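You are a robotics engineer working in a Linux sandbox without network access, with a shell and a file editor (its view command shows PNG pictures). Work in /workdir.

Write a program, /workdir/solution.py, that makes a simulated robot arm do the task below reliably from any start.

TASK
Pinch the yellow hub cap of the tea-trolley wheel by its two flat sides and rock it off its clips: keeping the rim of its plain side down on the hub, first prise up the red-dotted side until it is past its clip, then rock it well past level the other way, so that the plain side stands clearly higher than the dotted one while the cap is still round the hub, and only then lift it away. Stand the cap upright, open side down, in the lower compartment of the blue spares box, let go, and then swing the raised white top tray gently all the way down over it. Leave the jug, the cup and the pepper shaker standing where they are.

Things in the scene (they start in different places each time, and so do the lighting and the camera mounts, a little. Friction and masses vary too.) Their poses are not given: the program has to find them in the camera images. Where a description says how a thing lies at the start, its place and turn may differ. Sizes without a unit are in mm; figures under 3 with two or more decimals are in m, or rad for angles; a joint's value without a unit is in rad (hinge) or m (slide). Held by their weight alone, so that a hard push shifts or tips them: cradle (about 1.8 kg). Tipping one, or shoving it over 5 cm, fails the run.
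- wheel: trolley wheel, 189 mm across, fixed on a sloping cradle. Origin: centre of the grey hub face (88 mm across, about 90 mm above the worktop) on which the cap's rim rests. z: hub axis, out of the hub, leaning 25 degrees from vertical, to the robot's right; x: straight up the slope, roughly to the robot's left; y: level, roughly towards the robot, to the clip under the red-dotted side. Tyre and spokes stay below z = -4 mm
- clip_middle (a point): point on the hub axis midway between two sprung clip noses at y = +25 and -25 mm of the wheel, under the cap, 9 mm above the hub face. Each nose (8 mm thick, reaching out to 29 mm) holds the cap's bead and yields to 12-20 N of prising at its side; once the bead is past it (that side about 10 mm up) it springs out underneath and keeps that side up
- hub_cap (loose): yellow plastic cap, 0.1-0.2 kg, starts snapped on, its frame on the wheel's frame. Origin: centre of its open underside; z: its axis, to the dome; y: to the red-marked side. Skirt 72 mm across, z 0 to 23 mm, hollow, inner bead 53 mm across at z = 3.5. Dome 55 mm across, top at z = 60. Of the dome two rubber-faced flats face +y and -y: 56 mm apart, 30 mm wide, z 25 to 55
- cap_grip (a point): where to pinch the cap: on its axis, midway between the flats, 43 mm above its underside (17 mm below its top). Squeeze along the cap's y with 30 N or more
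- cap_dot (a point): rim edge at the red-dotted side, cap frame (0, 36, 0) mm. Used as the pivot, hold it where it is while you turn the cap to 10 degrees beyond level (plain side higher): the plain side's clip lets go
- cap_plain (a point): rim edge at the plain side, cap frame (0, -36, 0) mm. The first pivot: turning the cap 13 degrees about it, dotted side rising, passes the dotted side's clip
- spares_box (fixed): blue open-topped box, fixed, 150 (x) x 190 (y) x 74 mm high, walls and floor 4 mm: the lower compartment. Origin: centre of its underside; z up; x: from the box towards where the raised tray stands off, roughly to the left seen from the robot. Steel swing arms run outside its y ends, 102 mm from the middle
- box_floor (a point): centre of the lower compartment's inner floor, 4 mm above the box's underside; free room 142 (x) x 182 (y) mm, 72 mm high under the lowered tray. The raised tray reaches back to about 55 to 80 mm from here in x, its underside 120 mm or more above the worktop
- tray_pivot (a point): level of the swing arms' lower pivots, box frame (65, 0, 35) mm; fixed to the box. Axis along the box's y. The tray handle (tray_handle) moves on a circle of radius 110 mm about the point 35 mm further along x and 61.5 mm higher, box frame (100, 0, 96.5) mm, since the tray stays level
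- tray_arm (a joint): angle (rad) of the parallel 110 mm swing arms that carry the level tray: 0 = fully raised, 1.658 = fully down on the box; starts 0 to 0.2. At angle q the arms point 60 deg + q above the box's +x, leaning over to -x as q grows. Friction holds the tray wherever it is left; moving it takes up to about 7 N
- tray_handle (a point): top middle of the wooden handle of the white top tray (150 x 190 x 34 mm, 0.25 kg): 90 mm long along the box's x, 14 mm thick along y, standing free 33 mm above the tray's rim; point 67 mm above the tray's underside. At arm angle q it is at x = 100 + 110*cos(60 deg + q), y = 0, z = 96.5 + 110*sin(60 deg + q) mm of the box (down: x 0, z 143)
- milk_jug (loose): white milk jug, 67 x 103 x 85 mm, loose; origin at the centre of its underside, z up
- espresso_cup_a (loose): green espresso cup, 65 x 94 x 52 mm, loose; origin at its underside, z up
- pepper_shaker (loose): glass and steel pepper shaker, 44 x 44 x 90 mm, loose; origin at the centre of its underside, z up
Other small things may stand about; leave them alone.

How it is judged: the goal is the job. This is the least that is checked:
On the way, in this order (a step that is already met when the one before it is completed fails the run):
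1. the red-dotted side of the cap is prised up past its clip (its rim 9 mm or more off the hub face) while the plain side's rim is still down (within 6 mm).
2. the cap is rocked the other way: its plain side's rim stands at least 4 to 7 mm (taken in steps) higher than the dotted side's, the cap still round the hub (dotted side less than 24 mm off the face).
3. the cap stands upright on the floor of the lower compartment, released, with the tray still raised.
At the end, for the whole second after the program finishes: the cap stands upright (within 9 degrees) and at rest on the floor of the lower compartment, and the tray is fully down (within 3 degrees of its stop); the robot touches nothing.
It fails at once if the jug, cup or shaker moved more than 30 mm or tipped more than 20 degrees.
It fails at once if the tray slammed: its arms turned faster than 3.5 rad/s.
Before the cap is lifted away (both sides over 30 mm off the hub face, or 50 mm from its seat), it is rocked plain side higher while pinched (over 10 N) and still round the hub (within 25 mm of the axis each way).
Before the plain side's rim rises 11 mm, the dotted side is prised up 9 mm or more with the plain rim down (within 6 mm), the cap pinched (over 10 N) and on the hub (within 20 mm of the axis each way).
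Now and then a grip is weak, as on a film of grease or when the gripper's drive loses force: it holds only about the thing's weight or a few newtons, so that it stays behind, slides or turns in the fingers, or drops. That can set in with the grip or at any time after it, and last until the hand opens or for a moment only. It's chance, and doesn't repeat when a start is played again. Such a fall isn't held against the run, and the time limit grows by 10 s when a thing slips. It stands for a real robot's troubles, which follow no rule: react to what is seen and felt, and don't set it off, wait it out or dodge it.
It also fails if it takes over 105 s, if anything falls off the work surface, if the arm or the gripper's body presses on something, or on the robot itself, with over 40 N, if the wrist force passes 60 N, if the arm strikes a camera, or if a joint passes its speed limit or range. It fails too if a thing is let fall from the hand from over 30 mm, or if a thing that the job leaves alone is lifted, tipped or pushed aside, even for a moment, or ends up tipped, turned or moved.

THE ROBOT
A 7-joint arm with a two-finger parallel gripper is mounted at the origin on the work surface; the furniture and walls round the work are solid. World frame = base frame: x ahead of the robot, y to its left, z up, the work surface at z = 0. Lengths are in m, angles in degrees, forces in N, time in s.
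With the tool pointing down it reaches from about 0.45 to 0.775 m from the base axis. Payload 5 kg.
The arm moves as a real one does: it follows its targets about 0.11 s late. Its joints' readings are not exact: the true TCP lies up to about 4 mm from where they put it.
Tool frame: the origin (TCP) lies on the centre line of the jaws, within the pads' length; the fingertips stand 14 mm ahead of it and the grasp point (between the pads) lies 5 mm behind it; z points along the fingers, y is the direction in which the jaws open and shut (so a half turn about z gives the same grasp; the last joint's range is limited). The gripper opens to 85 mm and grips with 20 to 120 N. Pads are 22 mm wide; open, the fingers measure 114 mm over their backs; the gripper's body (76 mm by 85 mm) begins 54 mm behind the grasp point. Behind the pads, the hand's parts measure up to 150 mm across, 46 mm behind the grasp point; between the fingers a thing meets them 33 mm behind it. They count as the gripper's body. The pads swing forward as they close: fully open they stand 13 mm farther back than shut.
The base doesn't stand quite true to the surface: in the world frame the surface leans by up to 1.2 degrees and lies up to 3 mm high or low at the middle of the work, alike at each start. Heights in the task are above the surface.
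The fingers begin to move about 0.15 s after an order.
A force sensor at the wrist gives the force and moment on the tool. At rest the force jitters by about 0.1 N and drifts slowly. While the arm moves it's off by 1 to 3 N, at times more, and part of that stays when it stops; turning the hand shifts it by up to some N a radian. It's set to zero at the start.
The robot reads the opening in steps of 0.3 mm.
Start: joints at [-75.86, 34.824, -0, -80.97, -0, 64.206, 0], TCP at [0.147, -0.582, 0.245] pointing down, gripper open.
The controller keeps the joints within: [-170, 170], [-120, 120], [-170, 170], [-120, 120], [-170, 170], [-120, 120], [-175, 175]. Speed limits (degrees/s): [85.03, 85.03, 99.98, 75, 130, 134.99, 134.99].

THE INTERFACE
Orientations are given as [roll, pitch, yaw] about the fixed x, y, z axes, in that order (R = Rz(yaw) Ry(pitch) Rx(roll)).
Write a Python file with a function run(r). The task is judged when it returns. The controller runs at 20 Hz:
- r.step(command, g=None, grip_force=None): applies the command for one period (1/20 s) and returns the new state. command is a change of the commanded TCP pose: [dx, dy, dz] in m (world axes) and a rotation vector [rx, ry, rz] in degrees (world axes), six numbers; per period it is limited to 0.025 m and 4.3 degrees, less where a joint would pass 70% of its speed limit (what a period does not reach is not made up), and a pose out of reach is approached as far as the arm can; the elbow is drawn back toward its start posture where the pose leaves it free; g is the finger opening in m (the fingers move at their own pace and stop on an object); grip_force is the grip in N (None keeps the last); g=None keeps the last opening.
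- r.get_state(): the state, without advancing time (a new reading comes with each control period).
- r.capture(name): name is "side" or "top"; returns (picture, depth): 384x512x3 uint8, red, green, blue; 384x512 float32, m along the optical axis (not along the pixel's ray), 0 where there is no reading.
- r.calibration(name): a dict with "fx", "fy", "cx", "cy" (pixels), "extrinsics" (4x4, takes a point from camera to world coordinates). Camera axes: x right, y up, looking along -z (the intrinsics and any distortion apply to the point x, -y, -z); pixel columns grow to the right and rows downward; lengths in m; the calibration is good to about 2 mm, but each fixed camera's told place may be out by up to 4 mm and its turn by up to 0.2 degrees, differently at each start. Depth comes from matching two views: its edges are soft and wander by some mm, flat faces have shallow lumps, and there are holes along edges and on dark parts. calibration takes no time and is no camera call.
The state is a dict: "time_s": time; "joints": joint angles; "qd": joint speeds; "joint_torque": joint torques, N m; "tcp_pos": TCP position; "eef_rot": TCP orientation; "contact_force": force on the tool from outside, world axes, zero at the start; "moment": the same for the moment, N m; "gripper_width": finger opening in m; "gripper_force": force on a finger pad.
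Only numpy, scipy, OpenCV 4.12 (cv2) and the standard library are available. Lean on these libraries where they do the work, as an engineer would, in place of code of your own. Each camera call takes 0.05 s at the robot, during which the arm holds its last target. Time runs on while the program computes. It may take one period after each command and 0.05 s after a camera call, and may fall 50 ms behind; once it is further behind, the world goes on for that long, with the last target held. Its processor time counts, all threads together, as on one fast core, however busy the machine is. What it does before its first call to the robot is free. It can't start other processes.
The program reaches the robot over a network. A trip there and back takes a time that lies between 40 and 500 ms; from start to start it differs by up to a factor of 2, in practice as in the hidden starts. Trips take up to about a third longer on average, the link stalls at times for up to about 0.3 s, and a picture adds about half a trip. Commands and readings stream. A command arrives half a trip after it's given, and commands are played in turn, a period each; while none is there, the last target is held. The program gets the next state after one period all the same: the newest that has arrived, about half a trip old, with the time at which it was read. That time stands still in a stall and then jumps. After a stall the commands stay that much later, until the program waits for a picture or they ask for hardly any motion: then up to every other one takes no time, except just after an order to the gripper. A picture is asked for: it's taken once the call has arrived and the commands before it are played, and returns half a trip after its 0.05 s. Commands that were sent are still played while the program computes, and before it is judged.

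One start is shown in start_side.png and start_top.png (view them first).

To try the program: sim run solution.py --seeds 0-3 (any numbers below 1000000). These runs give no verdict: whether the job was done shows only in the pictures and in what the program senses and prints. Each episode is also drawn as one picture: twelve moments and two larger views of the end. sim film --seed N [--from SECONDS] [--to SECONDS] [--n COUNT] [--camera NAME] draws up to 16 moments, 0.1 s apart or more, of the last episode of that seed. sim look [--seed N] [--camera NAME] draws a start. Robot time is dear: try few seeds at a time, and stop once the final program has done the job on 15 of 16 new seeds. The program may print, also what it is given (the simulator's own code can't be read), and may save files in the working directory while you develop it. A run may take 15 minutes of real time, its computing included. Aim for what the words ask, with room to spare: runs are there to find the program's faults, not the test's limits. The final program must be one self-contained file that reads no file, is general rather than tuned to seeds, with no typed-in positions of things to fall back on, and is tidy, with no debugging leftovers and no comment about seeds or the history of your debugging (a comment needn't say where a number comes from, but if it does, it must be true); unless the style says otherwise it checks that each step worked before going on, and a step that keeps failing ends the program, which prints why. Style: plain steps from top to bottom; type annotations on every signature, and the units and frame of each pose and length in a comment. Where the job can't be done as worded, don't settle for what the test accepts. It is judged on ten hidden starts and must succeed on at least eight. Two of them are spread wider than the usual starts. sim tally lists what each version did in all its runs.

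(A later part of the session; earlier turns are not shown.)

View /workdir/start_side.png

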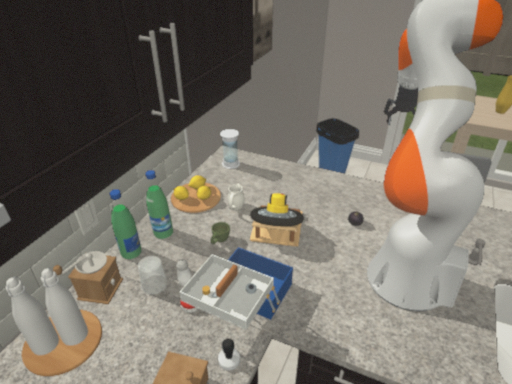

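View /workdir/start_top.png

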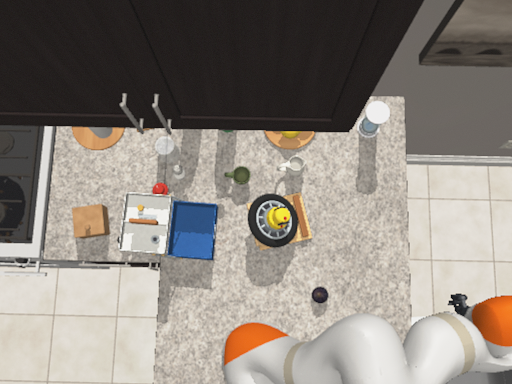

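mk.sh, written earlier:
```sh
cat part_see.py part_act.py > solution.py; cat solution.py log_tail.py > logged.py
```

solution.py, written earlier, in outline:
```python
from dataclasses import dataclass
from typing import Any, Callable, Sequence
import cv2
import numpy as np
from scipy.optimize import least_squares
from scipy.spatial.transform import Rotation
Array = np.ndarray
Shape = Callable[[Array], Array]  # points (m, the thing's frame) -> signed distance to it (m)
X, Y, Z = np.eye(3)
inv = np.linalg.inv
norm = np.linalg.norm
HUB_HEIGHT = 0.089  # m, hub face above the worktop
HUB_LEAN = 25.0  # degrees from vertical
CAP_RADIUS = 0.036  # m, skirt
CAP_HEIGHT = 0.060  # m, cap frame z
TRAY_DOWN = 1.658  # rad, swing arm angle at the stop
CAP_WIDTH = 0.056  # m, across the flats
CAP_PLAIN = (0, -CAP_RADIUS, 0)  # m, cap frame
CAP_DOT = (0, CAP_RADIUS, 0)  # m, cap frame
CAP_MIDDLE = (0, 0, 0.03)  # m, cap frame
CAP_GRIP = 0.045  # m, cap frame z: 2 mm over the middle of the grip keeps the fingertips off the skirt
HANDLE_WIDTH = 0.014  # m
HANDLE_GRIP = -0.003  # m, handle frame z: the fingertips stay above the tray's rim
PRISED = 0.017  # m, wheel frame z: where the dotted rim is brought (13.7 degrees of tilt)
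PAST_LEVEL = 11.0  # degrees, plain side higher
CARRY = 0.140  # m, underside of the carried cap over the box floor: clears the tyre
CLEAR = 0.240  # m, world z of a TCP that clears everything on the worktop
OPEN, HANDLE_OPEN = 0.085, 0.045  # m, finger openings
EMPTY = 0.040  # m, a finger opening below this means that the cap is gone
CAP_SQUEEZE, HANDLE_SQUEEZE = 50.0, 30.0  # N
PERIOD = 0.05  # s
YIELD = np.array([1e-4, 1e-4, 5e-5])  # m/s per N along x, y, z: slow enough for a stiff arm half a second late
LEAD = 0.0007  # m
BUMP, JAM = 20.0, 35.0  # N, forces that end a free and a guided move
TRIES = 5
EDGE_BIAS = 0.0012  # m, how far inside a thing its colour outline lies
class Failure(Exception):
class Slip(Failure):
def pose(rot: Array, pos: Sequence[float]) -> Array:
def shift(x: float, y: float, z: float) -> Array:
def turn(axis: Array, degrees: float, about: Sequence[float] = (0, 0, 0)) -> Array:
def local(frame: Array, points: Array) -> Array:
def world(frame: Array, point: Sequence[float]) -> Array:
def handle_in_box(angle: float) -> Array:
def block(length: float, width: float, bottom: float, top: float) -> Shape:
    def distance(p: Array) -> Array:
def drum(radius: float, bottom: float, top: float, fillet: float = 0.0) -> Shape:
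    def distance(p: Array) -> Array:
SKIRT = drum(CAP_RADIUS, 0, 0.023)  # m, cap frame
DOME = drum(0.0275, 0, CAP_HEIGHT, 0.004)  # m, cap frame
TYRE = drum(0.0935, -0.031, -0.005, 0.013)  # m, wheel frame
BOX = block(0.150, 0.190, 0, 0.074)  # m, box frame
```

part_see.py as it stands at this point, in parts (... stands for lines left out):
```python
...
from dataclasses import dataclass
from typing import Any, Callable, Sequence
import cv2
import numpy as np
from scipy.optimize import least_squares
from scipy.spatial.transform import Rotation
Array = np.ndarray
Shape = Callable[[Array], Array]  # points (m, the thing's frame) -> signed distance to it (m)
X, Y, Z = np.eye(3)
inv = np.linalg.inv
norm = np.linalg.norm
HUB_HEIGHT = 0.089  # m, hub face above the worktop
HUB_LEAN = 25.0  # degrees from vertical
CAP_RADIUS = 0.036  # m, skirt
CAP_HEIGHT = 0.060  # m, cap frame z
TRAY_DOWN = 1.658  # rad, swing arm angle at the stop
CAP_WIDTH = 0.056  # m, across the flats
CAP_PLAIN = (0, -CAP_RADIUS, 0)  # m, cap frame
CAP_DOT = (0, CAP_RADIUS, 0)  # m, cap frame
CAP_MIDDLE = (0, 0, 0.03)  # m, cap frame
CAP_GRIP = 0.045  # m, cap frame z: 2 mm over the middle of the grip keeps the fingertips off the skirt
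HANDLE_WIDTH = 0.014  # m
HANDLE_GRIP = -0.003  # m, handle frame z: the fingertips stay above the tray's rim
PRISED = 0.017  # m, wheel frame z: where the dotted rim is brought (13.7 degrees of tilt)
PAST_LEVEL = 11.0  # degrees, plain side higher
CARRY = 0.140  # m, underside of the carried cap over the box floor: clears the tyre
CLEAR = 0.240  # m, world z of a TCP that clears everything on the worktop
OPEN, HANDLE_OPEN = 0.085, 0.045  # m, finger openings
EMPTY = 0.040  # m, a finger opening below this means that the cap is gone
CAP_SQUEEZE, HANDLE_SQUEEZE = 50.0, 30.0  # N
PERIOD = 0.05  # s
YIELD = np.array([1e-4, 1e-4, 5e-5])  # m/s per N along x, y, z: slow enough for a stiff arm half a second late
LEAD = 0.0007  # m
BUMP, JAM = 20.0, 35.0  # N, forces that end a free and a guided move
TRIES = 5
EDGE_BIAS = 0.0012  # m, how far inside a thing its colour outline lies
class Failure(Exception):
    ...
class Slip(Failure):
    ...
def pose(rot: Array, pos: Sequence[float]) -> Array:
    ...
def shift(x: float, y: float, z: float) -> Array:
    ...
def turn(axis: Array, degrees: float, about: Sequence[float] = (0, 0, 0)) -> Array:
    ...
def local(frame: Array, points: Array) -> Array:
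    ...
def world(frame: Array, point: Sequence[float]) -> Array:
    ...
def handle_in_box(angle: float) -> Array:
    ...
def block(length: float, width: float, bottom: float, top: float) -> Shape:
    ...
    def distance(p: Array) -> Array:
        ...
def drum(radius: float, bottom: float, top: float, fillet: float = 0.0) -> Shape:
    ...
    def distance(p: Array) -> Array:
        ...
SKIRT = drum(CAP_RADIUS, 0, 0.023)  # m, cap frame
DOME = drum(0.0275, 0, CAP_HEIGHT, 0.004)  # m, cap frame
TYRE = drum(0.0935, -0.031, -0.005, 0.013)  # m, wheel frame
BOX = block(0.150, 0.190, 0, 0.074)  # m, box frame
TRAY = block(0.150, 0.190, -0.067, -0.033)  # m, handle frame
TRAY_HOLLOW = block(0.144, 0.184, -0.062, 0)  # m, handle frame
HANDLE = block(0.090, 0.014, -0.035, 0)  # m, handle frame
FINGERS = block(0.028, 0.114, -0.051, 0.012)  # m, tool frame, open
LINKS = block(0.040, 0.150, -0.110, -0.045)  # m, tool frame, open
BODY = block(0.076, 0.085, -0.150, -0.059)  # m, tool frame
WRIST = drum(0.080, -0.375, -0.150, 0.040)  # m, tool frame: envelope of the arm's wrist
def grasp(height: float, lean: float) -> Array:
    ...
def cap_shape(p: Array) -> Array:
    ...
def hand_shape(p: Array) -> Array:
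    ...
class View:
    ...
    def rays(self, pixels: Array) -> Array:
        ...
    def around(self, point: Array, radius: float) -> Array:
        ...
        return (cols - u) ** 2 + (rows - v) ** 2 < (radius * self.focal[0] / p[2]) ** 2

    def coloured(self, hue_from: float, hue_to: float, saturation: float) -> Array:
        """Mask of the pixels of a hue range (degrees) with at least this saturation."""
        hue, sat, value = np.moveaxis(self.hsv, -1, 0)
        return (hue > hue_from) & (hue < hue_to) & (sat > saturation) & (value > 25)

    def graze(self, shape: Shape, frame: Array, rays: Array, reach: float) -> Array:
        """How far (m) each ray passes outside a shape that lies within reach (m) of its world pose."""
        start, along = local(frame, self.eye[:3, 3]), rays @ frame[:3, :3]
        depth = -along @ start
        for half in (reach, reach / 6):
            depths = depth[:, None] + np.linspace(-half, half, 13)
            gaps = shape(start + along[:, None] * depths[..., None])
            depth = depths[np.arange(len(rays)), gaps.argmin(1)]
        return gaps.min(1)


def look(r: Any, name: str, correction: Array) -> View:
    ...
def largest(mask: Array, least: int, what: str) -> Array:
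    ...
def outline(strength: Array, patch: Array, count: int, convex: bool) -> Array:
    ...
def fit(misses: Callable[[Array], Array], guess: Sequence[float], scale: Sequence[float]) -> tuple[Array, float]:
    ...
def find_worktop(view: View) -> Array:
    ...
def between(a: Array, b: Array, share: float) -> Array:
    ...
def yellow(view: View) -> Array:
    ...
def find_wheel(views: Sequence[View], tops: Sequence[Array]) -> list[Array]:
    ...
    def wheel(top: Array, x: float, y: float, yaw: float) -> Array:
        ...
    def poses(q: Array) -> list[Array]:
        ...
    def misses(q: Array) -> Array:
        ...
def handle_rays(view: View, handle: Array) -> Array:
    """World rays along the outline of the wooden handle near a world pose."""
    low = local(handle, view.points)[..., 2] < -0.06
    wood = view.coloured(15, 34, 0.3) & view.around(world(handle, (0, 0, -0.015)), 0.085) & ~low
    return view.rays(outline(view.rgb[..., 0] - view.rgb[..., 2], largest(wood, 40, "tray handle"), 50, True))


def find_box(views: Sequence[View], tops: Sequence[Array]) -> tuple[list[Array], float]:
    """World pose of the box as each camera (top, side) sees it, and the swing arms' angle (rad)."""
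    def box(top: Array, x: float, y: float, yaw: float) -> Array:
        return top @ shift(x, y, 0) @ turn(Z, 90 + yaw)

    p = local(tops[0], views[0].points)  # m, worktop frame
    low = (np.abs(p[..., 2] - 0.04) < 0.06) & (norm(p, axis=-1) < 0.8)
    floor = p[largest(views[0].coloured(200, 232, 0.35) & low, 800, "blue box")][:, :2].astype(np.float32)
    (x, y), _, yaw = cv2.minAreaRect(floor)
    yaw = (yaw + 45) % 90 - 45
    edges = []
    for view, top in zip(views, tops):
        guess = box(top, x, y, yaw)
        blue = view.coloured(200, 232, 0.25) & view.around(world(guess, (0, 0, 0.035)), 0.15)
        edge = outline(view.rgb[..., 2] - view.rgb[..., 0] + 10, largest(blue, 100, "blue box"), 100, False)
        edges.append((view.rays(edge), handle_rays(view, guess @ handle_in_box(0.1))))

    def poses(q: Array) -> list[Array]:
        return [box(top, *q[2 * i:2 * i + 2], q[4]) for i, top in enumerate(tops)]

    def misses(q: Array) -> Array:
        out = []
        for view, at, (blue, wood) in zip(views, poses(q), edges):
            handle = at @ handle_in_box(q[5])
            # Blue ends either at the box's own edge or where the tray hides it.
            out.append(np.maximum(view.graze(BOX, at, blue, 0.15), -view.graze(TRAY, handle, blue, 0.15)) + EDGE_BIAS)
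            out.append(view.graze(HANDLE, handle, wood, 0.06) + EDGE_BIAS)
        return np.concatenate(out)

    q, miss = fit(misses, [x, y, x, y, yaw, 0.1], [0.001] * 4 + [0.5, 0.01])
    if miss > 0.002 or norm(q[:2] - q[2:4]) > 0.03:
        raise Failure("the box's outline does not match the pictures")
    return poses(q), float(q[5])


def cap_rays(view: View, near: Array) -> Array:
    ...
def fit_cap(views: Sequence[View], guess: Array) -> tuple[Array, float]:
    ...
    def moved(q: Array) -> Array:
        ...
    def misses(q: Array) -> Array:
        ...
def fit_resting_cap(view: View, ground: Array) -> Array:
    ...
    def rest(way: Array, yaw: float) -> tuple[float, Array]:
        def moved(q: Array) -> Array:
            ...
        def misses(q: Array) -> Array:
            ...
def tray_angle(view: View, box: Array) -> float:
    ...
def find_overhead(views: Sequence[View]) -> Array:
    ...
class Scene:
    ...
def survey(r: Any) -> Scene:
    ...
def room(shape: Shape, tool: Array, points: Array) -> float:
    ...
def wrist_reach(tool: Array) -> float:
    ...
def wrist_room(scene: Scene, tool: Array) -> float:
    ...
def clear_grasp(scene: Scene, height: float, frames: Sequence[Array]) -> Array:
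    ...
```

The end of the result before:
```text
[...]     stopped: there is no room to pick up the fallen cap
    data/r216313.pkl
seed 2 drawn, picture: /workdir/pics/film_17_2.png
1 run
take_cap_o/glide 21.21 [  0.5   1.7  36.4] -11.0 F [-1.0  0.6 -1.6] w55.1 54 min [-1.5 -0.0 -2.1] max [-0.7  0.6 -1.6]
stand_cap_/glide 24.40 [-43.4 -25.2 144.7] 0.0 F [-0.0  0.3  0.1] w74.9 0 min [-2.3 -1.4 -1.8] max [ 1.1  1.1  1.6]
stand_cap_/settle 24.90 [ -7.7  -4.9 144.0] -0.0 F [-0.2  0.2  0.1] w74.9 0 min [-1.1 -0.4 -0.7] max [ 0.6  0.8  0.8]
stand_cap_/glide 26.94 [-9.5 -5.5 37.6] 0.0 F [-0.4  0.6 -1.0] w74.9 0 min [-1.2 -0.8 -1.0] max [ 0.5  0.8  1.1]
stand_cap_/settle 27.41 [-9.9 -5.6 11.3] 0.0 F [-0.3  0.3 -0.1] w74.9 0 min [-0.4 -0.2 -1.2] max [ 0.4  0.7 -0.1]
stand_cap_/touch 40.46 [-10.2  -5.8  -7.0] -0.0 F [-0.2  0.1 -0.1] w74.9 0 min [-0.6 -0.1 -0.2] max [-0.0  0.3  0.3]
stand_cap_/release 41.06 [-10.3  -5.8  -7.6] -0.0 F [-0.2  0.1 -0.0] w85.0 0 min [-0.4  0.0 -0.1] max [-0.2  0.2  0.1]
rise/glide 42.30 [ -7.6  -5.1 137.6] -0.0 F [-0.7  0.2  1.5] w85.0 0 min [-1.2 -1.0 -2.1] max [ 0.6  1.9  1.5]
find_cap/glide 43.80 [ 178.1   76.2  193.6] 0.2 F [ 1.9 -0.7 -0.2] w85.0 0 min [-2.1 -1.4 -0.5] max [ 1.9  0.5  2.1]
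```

```bash
cd /workdir; sim run logged.py --seeds 10-17 | grep -v "tray [01]\.[0-9]* [01]"
```

```text
seed 10: ran (64.14 s, 0.68 s of it while the program computed)
  peaks (forces smoothed over 0.04 s; joint_speed as a share of its limit): {'wrist_N': 28.01, 'joint_speed': 0.37}
  printed:
    prised: plain rim 1 mm, dotted rim 16 mm off the hub
    rocked: plain rim 29 mm, dotted rim 15 mm off the hub
    set down: floor felt at -4.4 mm, sag -3.9 mm lean 5
    cap [ 0.    -0.     1.    -0.014 -0.02   0.004] [ 0.423  0.     0.906  0.141  0.067 -0.16 ]
    tray 1.6249999999999998
    done: the cap stands in the box and the tray is down
    data/r219848.pkl
seed 11: ran (64.81 s, 0.7 s of it while the program computed)
  peaks (forces smoothed over 0.04 s; joint_speed as a share of its limit): {'wrist_N': 24.29, 'joint_speed': 0.35}
  printed:
    prised: plain rim 1 mm, dotted rim 15 mm off the hub
    rocked: plain rim 29 mm, dotted rim 15 mm off the hub
    set down: floor felt at -1.4 mm, sag 0.5 mm lean 0
    cap [-0.    -0.     1.    -0.013 -0.012  0.004] [ 0.423 -0.     0.906  0.154  0.078 -0.166]
    tray 1.6249999999999998
    done: the cap stands in the box and the tray is down
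    data/r209173.pkl
seed 12: ran (68.03 s, 0.7 s of it while the program computed)
  peaks (forces smoothed over 0.04 s; joint_speed as a share of its limit): {'wrist_N': 24.12, 'joint_speed': 0.41}
  printed:
    prised: plain rim 1 mm, dotted rim 15 mm off the hub
    rocked: plain rim 31 mm, dotted rim 14 mm off the hub
    set down: floor felt at -0.9 mm, sag 4.5 mm lean 0
    cap [-0.     0.     1.    -0.011 -0.001  0.004] [ 0.423  0.     0.906  0.35   0.111 -0.257]
    tray 1.64
    done: the cap stands in the box and the tray is down
    data/r213027.pkl
seed 13: ran (81.68 s, 0.79 s of it while the program computed)
  peaks (forces smoothed over 0.04 s; joint_speed as a share of its limit): {'wrist_N': 28.45, 'joint_speed': 0.37}
  printed:
    the grip is weak; looking for the cap
    cap [-0.402  0.132  0.906 -0.314 -0.041  0.089] [ 0. -0.  1.  0.  0. -0.]
    prised: plain rim 1 mm, dotted rim 15 mm off the hub
    rocked: plain rim 29 mm, dotted rim 15 mm off the hub
    set down: floor felt at -2.4 mm, sag -4.3 mm lean 0
    cap [-0.     0.     1.    -0.016  0.001  0.004] [ 0.423  0.     0.906  0.209  0.133 -0.191]
    tray 1.64
    done: the cap stands in the box and the tray is down
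    data/r231004.pkl
seed 14: ran (65.15 s, 0.67 s of it while the program computed)
  peaks (forces smoothed over 0.04 s; joint_speed as a share of its limit): {'wrist_N': 24.8, 'joint_speed': 0.54}
  printed:
    prised: plain rim 0 mm, dotted rim 16 mm off the hub
    rocked: plain rim 31 mm, dotted rim 15 mm off the hub
    set down: floor felt at -3.4 mm, sag 3.9 mm lean 0
    cap [ 0.    -0.     1.    -0.013 -0.01   0.004] [ 0.423 -0.     0.906  0.388  0.032 -0.275]
    tray 1.6249999999999998
    done: the cap stands in the box and the tray is down
    data/r207202.pkl
seed 15: ran (57.55 s, 0.63 s of it while the program computed)
  peaks (forces smoothed over 0.04 s; joint_speed as a share of its limit): {'wrist_N': 22.31, 'joint_speed': 0.38}
  printed:
    prised: plain rim 1 mm, dotted rim 16 mm off the hub
    rocked: plain rim 26 mm, dotted rim 14 mm off the hub
    set down: floor felt at -0.1 mm, sag -0.4 mm lean 0
    cap [ 0.     0.     1.    -0.012 -0.015  0.004] [ 0.423 -0.     0.906  0.175  0.072 -0.176]
    tray 1.6249999999999998
    done: the cap stands in the box and the tray is down
    data/r209564.pkl
seed 16: ran (64.83 s, 0.71 s of it while the program computed)
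  peaks (forces smoothed over 0.04 s; joint_speed as a share of its limit): {'wrist_N': 19.93, 'joint_speed': 0.37}
  printed:
    prised: plain rim 2 mm, dotted rim 15 mm off the hub
    rocked: plain rim 32 mm, dotted rim 16 mm off the hub
    set down: floor felt at +0.0 mm, sag 5.5 mm lean 0
    cap [-0.    -0.     1.    -0.016  0.001  0.004] [ 0.423  0.     0.906  0.285  0.044 -0.227]
    tray 1.64
    done: the cap stands in the box and the tray is down
    data/r206294.pkl
seed 17: ran (79.65 s, 0.78 s of it while the program computed)
  peaks (forces smoothed over 0.04 s; joint_speed as a share of its limit): {'wrist_N': 30.67, 'joint_speed': 0.34}
  printed:
    the grip is weak; looking for the cap
    cap [-0.418  0.062  0.906 -0.207 -0.022  0.089] [-0. -0.  1. -0.  0.  0.]
    prised: plain rim 0 mm, dotted rim 15 mm off the hub
    rocked: plain rim 30 mm, dotted rim 15 mm off the hub
    set down: floor felt at -1.2 mm, sag 0.9 mm lean 0
    cap [ 0.     0.     1.    -0.013 -0.006  0.004] [ 0.423 -0.     0.906  0.136  0.044 -0.157]
    tray 1.64
    done: the cap stands in the box and the tray is down
    data/r228968.pkl
seed 10 drawn, picture: /workdir/pics/film_25_10.png
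seed 11 drawn, picture: /workdir/pics/film_25_11.png
seed 12 drawn, picture: /workdir/pics/film_25_12.png
seed 13 drawn, picture: /workdir/pics/film_25_13.png
seed 14 drawn, picture: /workdir/pics/film_25_14.png
seed 15 drawn, picture: /workdir/pics/film_25_15.png
seed 16 drawn, picture: /workdir/pics/film_25_16.png
seed 17 drawn, picture: /workdir/pics/film_25_17.png
8 run
```

```bash
cd /workdir; cat > audit.py <<'E'
import pickle,sys
from solution import *
np.set_printoptions(precision=1,suppress=True,linewidth=200,floatmode='fixed')
class R:
    def __init__(s,c,cal):s.c=c;s.cal=cal
    def capture(s,n):return s.c
    def calibration(s,n):return s.cal
def tcp(s): return pose(Rotation.from_euler('xyz',s['eef_rot'],degrees=True).as_matrix(),s['tcp_pos'])
o=[]
for f in sys.argv[1:]:
    d=pickle.load(open(f,'rb'));S=Scene(**d['scene']);L=d['L']
    sel=lambda *k:[s for t,_,_,_,s in L if any(x in t for x in k)]
    hub=[s for s in sel('pinch','prise','rock') if norm((s['tcp_pos']-S.wheel[:3,3]))<.07]
    F=np.array([s['contact_force'] for s in hub]);Ft=np.array([s['contact_force'] for s in sel('swing')])
    pr=local(S.wheel,sel('prise')[-1]['tcp_pos'])-local(S.wheel,sel('prise')[-90]['tcp_pos'])
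    tt=sel('lower_tray/touch');g=inv(S.box)@tcp(sel('swing')[0]);st=local(S.box,tt[-1]['tcp_pos'])-g[:3,3]+handle_in_box(S.tray)[:3,3]
    V=[look(R(c,d['cal'][n]),n,np.eye(4)) for k,n,c in d['C'] if n=='top'];a,b=V[0],V[-1]
    def bar(v):
        m=largest(v.coloured(15,31,.5)&v.around(world(S.wheel,(-.11,0,-.02)),.1),20,'');return np.argwhere(m).mean(0)
    print(f[5:],'hub Fxy %.1f Fz'%norm(F[:,:2],axis=1).max(),np.array([F[:,2].min(),F[:,2].max()]),'y centring %.1f'%(local(S.wheel,sel('prise')[0]['tcp_pos'])[1]*1e3),'prise d',pr*1e3,'pad min %.0f'%min(s['gripper_force'] for s in sel('rock','take_cap_o/gl','stand_cap_/glide')),'trayF %.1f'%norm(Ft,axis=1).max(),'stop',(st-handle_in_box(TRAY_DOWN)[:3,3])*1e3,'touch s %.1f'%(len(tt)/20),'q0 %.2f'%S.tray,'cradle px',bar(b)-bar(a))
    for k,n,c in [c for c in d['C'] if c[1]=='side'][-8:][::7]+[[c for c in d['C'] if c[1]=='top'][-1]]:
        cal=d['cal'][n];T=S.wheel if len(o)%3==0 else S.box;p=local(np.array(cal['extrinsics']),T[:3,3]+(0,0,.05));u=int(cal['cx']-cal['fx']*p[0]/p[2]);v=int(cal['cy']+cal['fy']*p[1]/p[2])
        o.append(cv2.resize(c[0][v-45:v+45,u-45:u+45,::-1],None,fx=3,fy=3,interpolation=cv2.INTER_CUBIC))
o+=[0*o[0]]*(-len(o)%6)
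cv2.imwrite('pics/c.png',np.vstack([np.hstack(o[i:i+6]) for i in range(0,len(o),6)]))
E
python3 audit.py data/r{219848,209173,213027,231004,207202,209564,206294,228968}.pkl
```

View /workdir/pics/c.png

```text
r219848.pkl hub Fxy 6.7 Fz [-3.5 17.4] y centring -1.0 prise d [  0.5 -10.4   6.9] pad min 53 trayF 5.7 stop [ 0.5  0.6 -0.4] touch s 5.1 q0 0.11 cradle px [0.1 0.2]
r209173.pkl hub Fxy 4.1 Fz [-4.9  5.4] y centring 0.1 prise d [ 0.4 -9.9  6.8] pad min 53 trayF 12.2 stop [ 1.7  1.0 -1.1] touch s 5.5 q0 0.11 cradle px [0.1 0.4]
r213027.pkl hub Fxy 8.1 Fz [-5.3 17.1] y centring 2.6 prise d [ 0.5 -9.6  7.2] pad min 53 trayF 24.0 stop [ 2.6  1.0 -2.2] touch s 5.8 q0 -0.01 cradle px [-0.2  0.2]
r231004.pkl hub Fxy 4.8 Fz [-4.5  7.9] y centring -1.0 prise d [  0.5 -10.2   6.9] pad min 53 trayF 18.7 stop [ 2.2  0.9 -1.7] touch s 6.0 q0 -0.01 cradle px [-0.2  0.4]
r207202.pkl hub Fxy 7.6 Fz [-4.2  6.7] y centring 2.8 prise d [ 0.5 -9.8  7.2] pad min 53 trayF 10.8 stop [ 1.3  1.2 -1.2] touch s 5.5 q0 0.12 cradle px [-0.7  0.1]
r209564.pkl hub Fxy 8.4 Fz [-4.9  6.8] y centring -2.9 prise d [  0.3 -10.2   6.6] pad min 44 trayF 13.5 stop [ 2.1  0.7 -1.2] touch s 4.0 q0 0.09 cradle px [-0.3  0.4]
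r206294.pkl hub Fxy 4.8 Fz [-5.2  6.4] y centring 0.4 prise d [  0.6 -10.0   7.0] pad min 53 trayF 20.2 stop [ 2.5  1.5 -2.1] touch s 5.0 q0 0.00 cradle px [-0.2  0.3]
r228968.pkl hub Fxy 8.0 Fz [-4.5 20.1] y centring -1.8 prise d [ 0.5 -9.8  6.9] pad min 53 trayF 6.1 stop [-0.0  0.6 -0.7] touch s 6.6 q0 0.02 cradle px [0.4 0.2]
```

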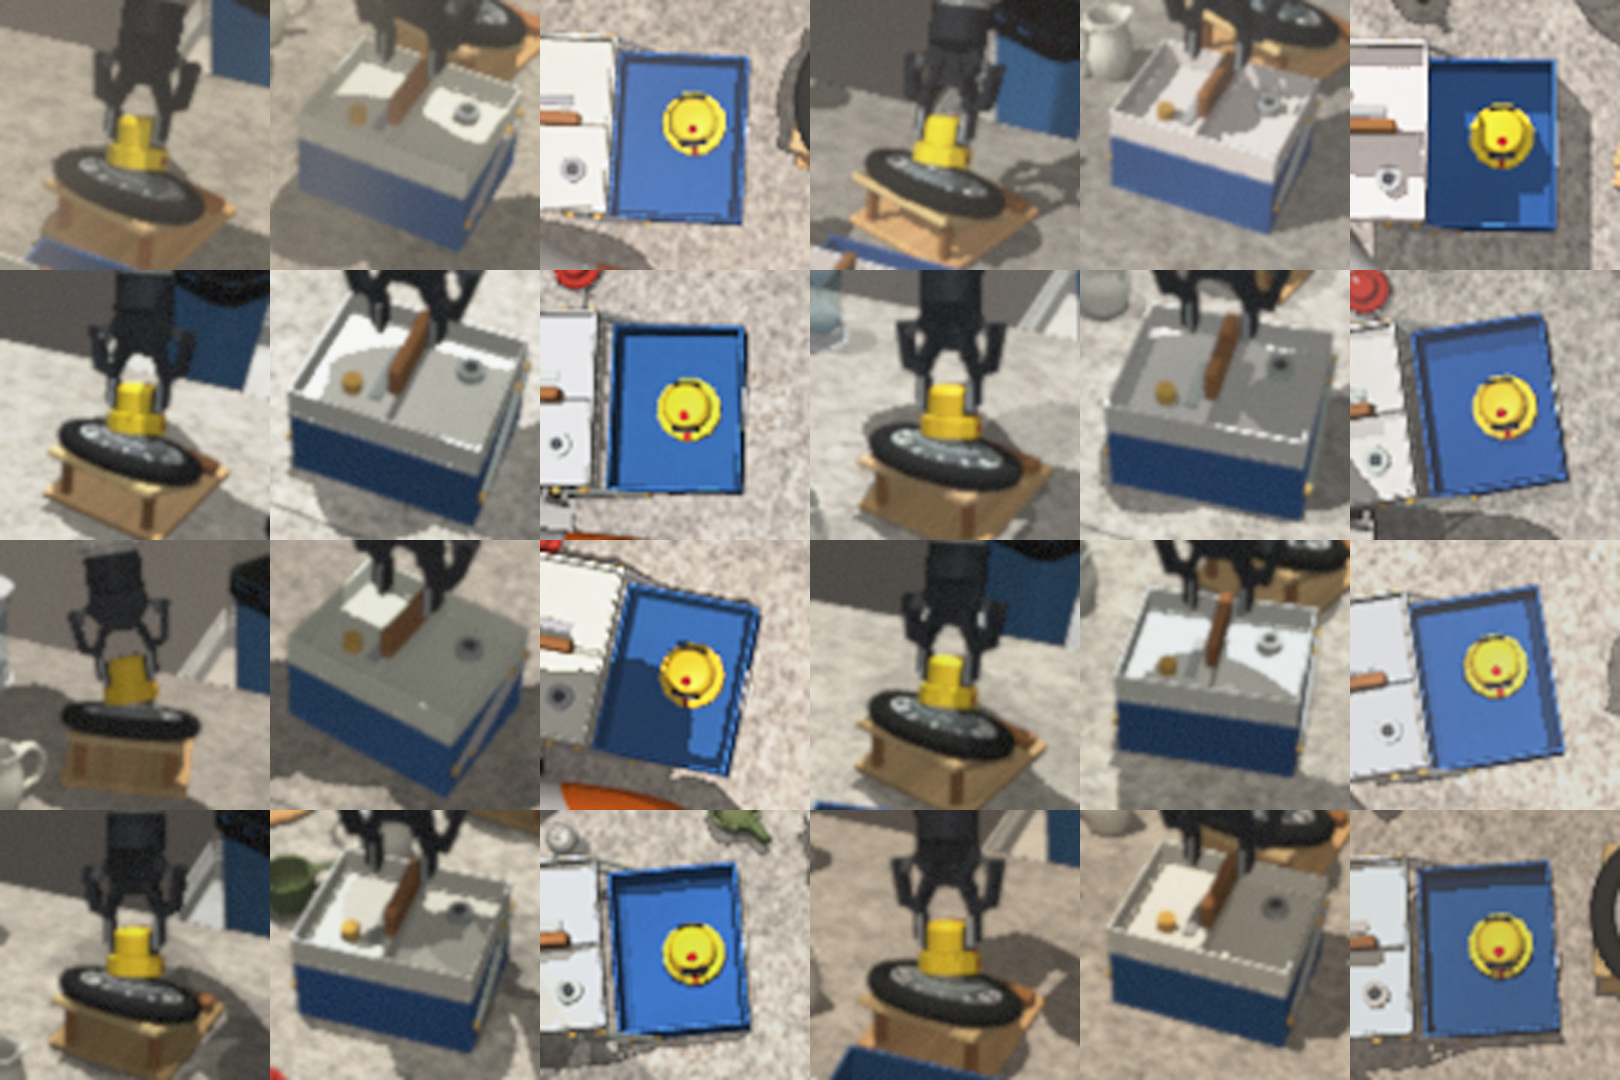

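```bash
cd /workdir; cat > probe2.py <<'E'
import pickle
def run(r):
    d={}
    for n in ('top','side'): d['cal_'+n]=r.calibration(n);d[n]=[r.capture(n)]
    pickle.dump(d,open('data/q%d.pkl'%int(abs(d['cal_top']['extrinsics'][0][3])*1e7),'wb'))
E
sim run probe2.py --seeds 30-53 | grep -c ran; cat > t10.py <<'E'
import pickle,glob,solution as So
from solution import *
np.set_printoptions(precision=0,suppress=True,linewidth=200)
class R:
    def __init__(s,x):s.x=x
    def capture(s,n):return s.x[n][0]
    def calibration(s,n):return s.x['cal_'+n]
_fit=So.fit;M=[]
def f2(*a):
    q,m=_fit(*a);M.append(round(m*1e3,1));return q,m
So.fit=f2
yaw=lambda T:round(np.degrees(np.arctan2(T[1,0],T[0,0]))-90)
for f in sorted(glob.glob('data/q*.pkl'))+sorted(glob.glob('data/r*.pkl')):
    x=pickle.load(open(f,'rb'));M.clear()
    if 'C' in x: x={'top':[x['C'][0][2]],'side':[x['C'][1][2]],'cal_top':x['cal']['top'],'cal_side':x['cal']['side']}
    try: S=survey(R(x))
    except Failure as e: print(f,'FAIL',e);continue
    v=look(R(x),'side',S.at_wheel['side']);c,_=fit_cap([v],S.wheel)
    sat=[np.median(v.hsv[...,1][m]) for m in (yellow(v)&v.around(world(S.wheel,CAP_MIDDLE),.05),v.coloured(200,232,.1)&v.around(S.box[:3,3],.15),v.coloured(15,34,.25)&v.around(world(S.box@handle_in_box(S.tray),(0,0,-.015)),.03))]
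    print(f[5:12],S.wheel[:2,3]*1e3,yaw(S.wheel),S.box[:2,3]*1e3,yaw(S.box),'q %.2f %.2f'%(S.tray,tray_angle(look(R(x),'side',S.at_box['side']),S.box)),M,'dis',2e3*S.at_wheel['top'][:3,3],2e3*S.at_box['top'][:3,3],'rim',np.round(np.array(rim_heights(S,c))*1e3,1).tolist(),'sat',np.array(sat)*100)
E
python3 t10.py
```

```text
24
q198577 [ 411. -263.] 3 [466.  62.] 4 q 0.15 0.15 [0.8, 0.6, 0.4] dis [7. 4. 7.] [6. 1. 7.] rim [1.4, -0.1] sat [75. 56. 53.]
q201102 [ 453. -324.] -2 [476.  76.] 12 q 0.12 0.12 [1.0, 0.8, 0.5] dis [-7. -5. -3.] [-10.  -8.  -3.] rim [1.8, 0.1] sat [76. 46. 55.]
q201588 [ 451. -128.] 3 [388. 192.] 0 q 0.16 0.15 [0.8, 0.7, 0.4] dis [-5. 12. -3.] [-4.  7. -3.] rim [1.5, -0.0] sat [68. 29. 43.]
q201618 [ 411. -212.] -5 [436.  85.] -2 q 0.13 0.12 [0.7, 0.8, 0.4] dis [3. 4. 2.] [2. 1. 2.] rim [1.7, 0.1] sat [71. 33. 44.]
q202410 [ 467. -163.] -18 [438.  60.] -10 q 0.11 0.12 [0.7, 0.7, 0.4] dis [ 4. 11. 10.] [ 2.  6. 10.] rim [1.2, -0.4] sat [76. 60. 54.]
q203810 [ 400. -303.] 6 [460. 151.] 11 q 0.11 0.11 [0.8, 0.9, 0.4] dis [ 3.  2. -9.] [ 3. -0. -9.] rim [0.7, 0.4] sat [77. 56. 55.]
q210765 [ 399. -261.] 16 [390. 200.] -5 q 0.10 0.10 [0.7, 0.5, 0.3] dis [-3. -2.  2.] [-1. -6.  2.] rim [1.9, 0.4] sat [76. 58. 55.]
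q211338 [ 453. -108.] 12 [479. 210.] 9 q 0.05 0.06 [0.8, 0.6, 0.4] dis [ 1. -0.  2.] [ 2. -6.  1.] rim [1.4, -0.2] sat [67. 33. 45.]
q211831 [ 443. -129.] 4 [449. 206.] 3 q 0.04 0.06 [0.8, 0.9, 0.4] dis [-2.  1. -3.] [-2. -4. -3.] rim [1.9, -1.3] sat [63. 18. 42.]
q213669 [ 449. -177.] 7 [459.  86.] -11 q 0.14 0.15 [0.6, 0.6, 0.5] dis [-7. -1.  1.] [-8. -5.  1.] rim [1.0, -1.1] sat [78. 60. 55.]
q214136 [ 464. -179.] -12 [454.  76.] 8 q 0.02 0.02 [0.6, 0.7, 0.5] dis [-1.  3. -1.] [-1. -1. -1.] rim [0.9, -0.9] sat [78. 56. 58.]
q215511 [ 429. -155.] -15 [477. 156.] 8 q 0.09 0.10 [0.7, 0.7, 0.4] dis [-9.  2. -5.] [-7. -4. -5.] rim [1.0, -1.1] sat [76. 59. 54.]
q219817 [ 469. -112.] 12 [401. 202.] 9 q 0.14 0.14 [0.7, 0.4, 0.7] dis [-4. 12.  0.] [-4.  7.  0.] rim [-0.0, -0.9] sat [77. 61. 55.]
q220249 [ 447. -151.] -9 [437. 194.] 4 q 0.02 0.04 [0.8, 0.7, 0.4] dis [-1.  8.  3.] [-0.  2.  2.] rim [1.1, -0.6] sat [66. 26. 41.]
q220475 [ 479. -207.] -19 [482. 114.] -1 q 0.01 0.00 [0.8, 0.5, 0.6] dis [-1.  7.  9.] [0. 1. 9.] rim [-1.3, -1.0] sat [77. 59. 56.]
q223013 [ 544. -249.] 8 [424.  53.] -10 q 0.09 0.11 [0.7, 0.6, 0.6] dis [-0. 13.  6.] [-1.  8.  6.] rim [1.4, -1.0] sat [78. 54. 58.]
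q224724 [ 493. -226.] -7 [435. 163.] 1 q 0.09 0.11 [0.9, 0.8, 0.4] dis [-2.  3.  1.] [-2. -6.  1.] rim [1.2, -0.4] sat [69. 33. 44.]
q225886 [ 501. -268.] 18 [453.  41.] -9 q 0.17 0.18 [0.7, 0.8, 0.4] dis [-0.  1. -5.] [-2. -2. -5.] rim [1.4, -1.6] sat [77. 58. 56.]
q231871 [518. -91.] -11 [463. 157.] -11 q -0.01 -0.01 [0.9, 0.5, 0.4] dis [-4.  5. -5.] [-5. -3. -5.] rim [0.8, 0.3] sat [62. 36. 33.]
q232479 [ 509. -253.] 18 [419. 232.] -2 q 0.18 0.17 [0.6, 0.6, 0.5] dis [-4. -2.  7.] [-3. -7.  7.] rim [0.8, 1.0] sat [66. 29. 39.]
q232482 [ 457. -203.] 19 [474.  12.] -3 q 0.06 0.06 [0.8, 0.8, 0.3] dis [ 3.  7. -0.] [ 2.  4. -0.] rim [1.0, -0.7] sat [76. 60. 54.]
q232986 [ 458. -158.] 5 [448. 144.] 5 q 0.19 0.15 [0.9, 1.2, 0.5] dis [-2.  8.  1.] [-1.  5.  1.] rim [2.0, -0.5] sat [65. 24. 48.]
q234091 [ 456. -280.] 8 [425. 102.] 5 q 0.03 0.04 [0.6, 0.7, 0.4] dis [ 2. -1.  2.] [ 2. -7.  2.] rim [0.2, 0.1] sat [71. 32. 43.]
q234739 [ 433. -262.] 13 [422.  88.] 10 q 0.05 0.08 [0.7, 0.6, 0.6] dis [-8.  0. -0.] [-4. -3. -0.] rim [1.3, -0.4] sat [78. 57. 59.]
r206294 [ 505. -219.] -7 [501. 155.] 5 q 0.00 0.02 [0.9, 0.6, 0.4] dis [ 5.  3. -4.] [ 4. -3. -5.] rim [2.4, 0.2] sat [78. 60. 56.]
r207202 [ 547. -268.] 14 [395. 194.] -11 q 0.12 0.12 [0.7, 0.4, 0.4] dis [ 2. -0.  2.] [ 4. -8.  2.] rim [1.9, -0.6] sat [76. 58. 56.]
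r207367 [ 476. -268.] -8 [448.  80.] -6 q 0.08 0.10 [0.7, 0.8, 0.4] dis [1. 4. 2.] [-1.  0.  2.] rim [1.5, -1.3] sat [77. 58. 57.]
r209173 [ 447. -234.] -20 [432.   3.] 0 q 0.11 0.12 [0.8, 0.5, 0.4] dis [12.  4.  1.] [13.  2.  1.] rim [-0.5, -0.8] sat [70. 33. 37.]
r209564 [ 425. -187.] -19 [414.  67.] 9 q 0.09 0.10 [0.7, 0.8, 0.5] dis [-2. -1. -8.] [-2. -4. -8.] rim [0.3, 0.3] sat [77. 55. 57.]
r213027 [ 419. -223.] -12 [397. 228.] 1 q -0.01 0.00 [0.6, 0.5, 0.3] dis [ 1. -2.  3.] [-1. -8.  3.] rim [0.8, -0.6] sat [76. 58. 54.]
r216313 [ 470. -169.] -15 [430. 130.] -9 q 0.08 0.10 [0.8, 0.5, 0.5] dis [-0. 12. -3.] [-1.  5. -4.] rim [0.2, -1.7] sat [76. 62. 54.]
r219848 [ 443. -109.] -16 [412. 114.] -4 q 0.11 0.11 [0.8, 0.6, 0.3] dis [-1.  6. -4.] [-1.  2. -4.] rim [1.8, -0.2] sat [66. 28. 32.]
r228968 [454. -89.] -6 [422. 119.] 3 q 0.02 0.02 [0.6, 0.7, 0.6] dis [ 0. -1.  7.] [-0. -5.  7.] rim [1.0, -0.7] sat [78. 57. 56.]
r229383 [ 468. -307.] -20 [422. 219.] -13 q 0.18 0.20 [0.6, 0.6, 0.4] dis [-5.  8. -2.] [-6.  2. -3.] rim [-0.2, 0.5] sat [76. 61. 52.]
r231004 [507. -97.] -10 [422. 210.] 8 q -0.01 0.00 [0.8, 0.5, 0.4] dis [-6.  3. -0.] [-6. -3. -0.] rim [0.7, 0.4] sat [76. 60. 55.]
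r231613 [505. -60.] 18 [468. 175.] 1 q 0.05 0.05 [0.7, 0.6, 0.4] dis [ 3. -6.  1.] [  1. -11.   1.] rim [1.4, -1.3] sat [77. 58. 57.]
r231764 [534. -93.] 3 [396. 177.] 1 q 0.07 0.06 [0.9, 0.4, 0.5] dis [ 1.  3. -1.] [ 2. -4. -1.] rim [1.3, 0.3] sat [76. 58. 53.]
r233375 [ 434. -174.] -18 [487.  44.] 0 q 0.07 0.08 [0.8, 0.8, 0.5] dis [5. 2. 0.] [ 4. -4.  0.] rim [0.9, 0.4] sat [70. 33. 42.]
```

```bash
cd /workdir; python3 - <<'E'
s=open('part_see.py').read()
s=s.replace('''    def graze(self''','''    def vivid(self, hue_from: float, hue_to: float, area: Array) -> Array:
        """Mask of the most saturated pixels of a hue range (degrees) in an area, however hazy the picture is."""
        tinted = self.coloured(hue_from, hue_to, 0.08) & area
        if not tinted.any():
            return tinted
        return tinted & (self.hsv[..., 1] > 0.5 * np.percentile(self.hsv[..., 1][tinted], 85))

    def graze(self''')
s=s.replace("view.coloured(200, 232, 0.25) & view.around(world(guess, (0, 0, 0.035)), 0.15)","view.vivid(195, 245, view.around(world(guess, (0, 0, 0.035)), 0.15))")
s=s.replace("views[0].coloured(200, 232, 0.35) & low, 800","views[0].vivid(195, 245, low), 800")
s=s.replace('''    wood = view.coloured(15, 34, 0.3) & view.around(world(handle, (0, 0, -0.015)), 0.085) & ~low
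''','''    wood = view.vivid(15, 36, view.around(world(handle, (0, 0, -0.015)), 0.07) & ~low)
''')
s=s.replace("    return poses(q), float(q[5])","    return poses(q), float(np.clip(q[5] + TRAY_BIAS, 0, 0.2))")
s=s.replace("TRIES = 5","TRAY_BIAS = 0.015  # rad, by which the outlines make the raised tray's angle read low\nTRIES = 5")
open('part_see.py','w').write(s)
E
sh mk.sh; python3 t10.py | cut -c1-110; cat > t11.py <<'E'
import pickle,glob,solution as So
from solution import *
class R:
    def __init__(s,x):s.x=x
    def capture(s,n):return s.x[n][0]
    def calibration(s,n):return s.x['cal_'+n]
_o=So.outline;O=[]
def o2(*a):
    p=_o(*a);O.append(p);return p
So.outline=o2;T=[]
for k in ('q211831','q232986','q220249','q231871','r219848','q232479'):
    x=pickle.load(open(glob.glob(f'data/{k}*')[0],'rb'));O.clear()
    if 'C' in x: x={'top':[x['C'][0][2]],'side':[x['C'][1][2]],'cal_top':x['cal']['top'],'cal_side':x['cal']['side']}
    survey(R(x));im=cv2.resize(x['side'][0][0][140:340,150:360,::-1],None,fx=3,fy=3,interpolation=cv2.INTER_CUBIC)
    for p in np.vstack([O[i] for i in(2,3,6,7)]): cv2.circle(im,tuple(int(a) for a in(p-(150,140)+.5)*3),1,(0,255,0),-1)
    T.append(im)
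cv2.imwrite('pics/c.png',np.vstack([np.hstack(T[:3]),np.hstack(T[3:])]))
E
python3 t11.py
```

View /workdir/pics/c.png

```text
q198577 [ 411. -263.] 3 [466.  62.] 4 q 0.17 0.15 [0.8, 0.6, 0.4] dis [7. 4. 7.] [6. 1. 7.] rim [1.4, -0.1] sa
q201102 [ 453. -324.] -2 [476.  76.] 12 q 0.14 0.12 [1.0, 0.8, 0.5] dis [-7. -5. -3.] [-10.  -8.  -3.] rim [1.
q201588 [ 451. -128.] 3 [388. 191.] 0 q 0.15 0.15 [0.8, 0.6, 0.4] dis [-5. 12. -3.] [-3.  7. -3.] rim [1.5, -0
q201618 [ 411. -212.] -5 [436.  84.] -2 q 0.12 0.12 [0.7, 0.8, 0.4] dis [3. 4. 2.] [ 2. -1.  2.] rim [1.7, 0.1
q202410 [ 467. -163.] -18 [439.  61.] -10 q 0.15 0.15 [0.7, 0.9, 0.4] dis [ 4. 11. 10.] [ 2. 10. 10.] rim [1.2
q203810 [ 400. -303.] 6 [460. 151.] 11 q 0.13 0.11 [0.8, 0.9, 0.4] dis [ 3.  2. -9.] [ 3. -0. -9.] rim [0.7, 0
q210765 [ 399. -261.] 16 [390. 200.] -5 q 0.12 0.10 [0.7, 0.5, 0.3] dis [-3. -2.  2.] [-1. -6.  2.] rim [1.9, 
q211338 [ 453. -108.] 12 [479. 210.] 9 q 0.06 0.06 [0.8, 0.6, 0.4] dis [ 1. -0.  2.] [ 2. -6.  1.] rim [1.4, -
q211831 [ 443. -129.] 4 [449. 205.] 3 q 0.05 0.05 [0.8, 0.7, 0.4] dis [-2.  1. -3.] [-2. -5. -3.] rim [1.9, -1
q213669 [ 449. -177.] 7 [460.  86.] -11 q 0.17 0.17 [0.6, 0.7, 0.5] dis [-7. -1.  1.] [-8. -3.  1.] rim [1.0, 
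q214136 [ 464. -179.] -12 [454.  77.] 8 q 0.03 0.02 [0.6, 0.7, 0.5] dis [-1.  3. -1.] [-0. -1. -1.] rim [0.9, 
q215511 [ 429. -155.] -15 [477. 156.] 7 q 0.11 0.11 [0.7, 0.7, 0.4] dis [-9.  2. -5.] [-8. -4. -5.] rim [1.0, 
q219817 [ 469. -112.] 12 [401. 202.] 9 q 0.15 0.14 [0.7, 0.4, 0.7] dis [-4. 12.  0.] [-4.  7.  0.] rim [-0.0, 
q220249 [ 447. -151.] -9 [437. 194.] 4 q 0.02 0.04 [0.8, 0.6, 0.4] dis [-1.  8.  3.] [-1.  2.  2.] rim [1.1, -
q220475 [ 479. -207.] -19 [482. 114.] -1 q 0.02 0.02 [0.8, 0.4, 0.6] dis [-1.  7.  9.] [0. 1. 9.] rim [-1.3, -
q223013 [ 544. -249.] 8 [424.  53.] -10 q 0.11 0.11 [0.7, 0.6, 0.6] dis [-0. 13.  6.] [-1.  8.  6.] rim [1.4, 
q224724 [ 493. -226.] -7 [435. 163.] 1 q 0.10 0.11 [0.9, 0.8, 0.4] dis [-2.  3.  1.] [-2. -7.  1.] rim [1.2, -
q225886 [ 501. -268.] 18 [453.  41.] -9 q 0.19 0.18 [0.7, 0.8, 0.4] dis [-0.  1. -5.] [-2. -2. -5.] rim [1.4, 
q231871 [518. -91.] -11 [462. 157.] -12 q 0.01 0.00 [0.9, 0.5, 0.4] dis [-4.  5. -5.] [-5. -3. -5.] rim [0.8, 
q232479 [ 509. -253.] 18 [419. 232.] -2 q 0.19 0.17 [0.6, 0.7, 0.5] dis [-4. -2.  7.] [-4. -7.  7.] rim [0.8, 
q232482 [ 457. -203.] 19 [474.  12.] -3 q 0.07 0.06 [0.8, 0.8, 0.3] dis [ 3.  7. -0.] [ 2.  4. -0.] rim [1.0, 
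q232986 [ 458. -158.] 5 [448. 144.] 5 q 0.15 0.15 [0.9, 1.1, 0.5] dis [-2.  8.  1.] [-2.  5.  1.] rim [2.0, -0
q234091 [ 456. -280.] 8 [425. 102.] 5 q 0.04 0.04 [0.6, 0.7, 0.4] dis [ 2. -1.  2.] [ 1. -6.  2.] rim [0.2, 0.
q234739 [ 433. -262.] 13 [422.  88.] 10 q 0.07 0.08 [0.7, 0.6, 0.6] dis [-8.  0. -0.] [-4. -3. -0.] rim [1.3, 
r206294 [ 505. -219.] -7 [501. 155.] 5 q 0.02 0.00 [0.9, 0.6, 0.4] dis [ 5.  3. -4.] [ 4. -3. -5.] rim [2.4, 0
r207202 [ 547. -268.] 14 [394. 194.] -11 q 0.13 0.12 [0.7, 0.4, 0.4] dis [ 2. -0.  2.] [ 4. -8.  2.] rim [1.9,
r207367 [ 476. -268.] -8 [448.  80.] -6 q 0.09 0.10 [0.7, 0.8, 0.4] dis [1. 4. 2.] [-1. -0.  2.] rim [1.5, -1.
r209173 [ 447. -234.] -20 [431.   3.] 0 q 0.13 0.12 [0.8, 0.5, 0.4] dis [12.  4.  1.] [12.  2.  1.] rim [-0.5,
r209564 [ 425. -187.] -19 [414.  67.] 9 q 0.11 0.10 [0.7, 0.8, 0.5] dis [-2. -1. -8.] [-2. -4. -8.] rim [0.3, 
r213027 [ 419. -223.] -12 [397. 228.] 1 q 0.01 0.00 [0.6, 0.5, 0.3] dis [ 1. -2.  3.] [-2. -8.  3.] rim [0.8, 
r216313 [ 470. -169.] -15 [430. 130.] -9 q 0.09 0.10 [0.8, 0.5, 0.5] dis [-0. 12. -3.] [-1.  5. -4.] rim [0.2,
r219848 [ 443. -109.] -16 [412. 114.] -4 q 0.12 0.11 [0.8, 0.6, 0.3] dis [-1.  6. -4.] [-2.  2. -4.] rim [1.8,
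r228968 [454. -89.] -6 [422. 119.] 3 q 0.03 0.02 [0.6, 0.7, 0.6] dis [ 0. -1.  7.] [-0. -5.  7.] rim [1.0, -0.
r229383 [ 468. -307.] -20 [422. 219.] -13 q 0.20 0.20 [0.6, 0.6, 0.4] dis [-5.  8. -2.] [-7.  1. -3.] rim [-0.
r231004 [507. -97.] -10 [422. 210.] 8 q 0.01 0.00 [0.8, 0.5, 0.4] dis [-6.  3. -0.] [-6. -3. -0.] rim [0.7, 0.
r231613 [505. -60.] 18 [468. 175.] 1 q 0.06 0.05 [0.7, 0.5, 0.4] dis [ 3. -6.  1.] [  1. -11.   1.] rim [1.4, 
r231764 [534. -93.] 3 [396. 177.] 1 q 0.08 0.06 [0.9, 0.4, 0.5] dis [ 1.  3. -1.] [ 2. -4. -1.] rim [1.3, 0.3]
r233375 [ 434. -174.] -18 [487.  44.] -1 q 0.08 0.08 [0.8, 0.9, 0.5] dis [5. 2. 0.] [ 3. -3.  0.] rim [0.9, 0.
```

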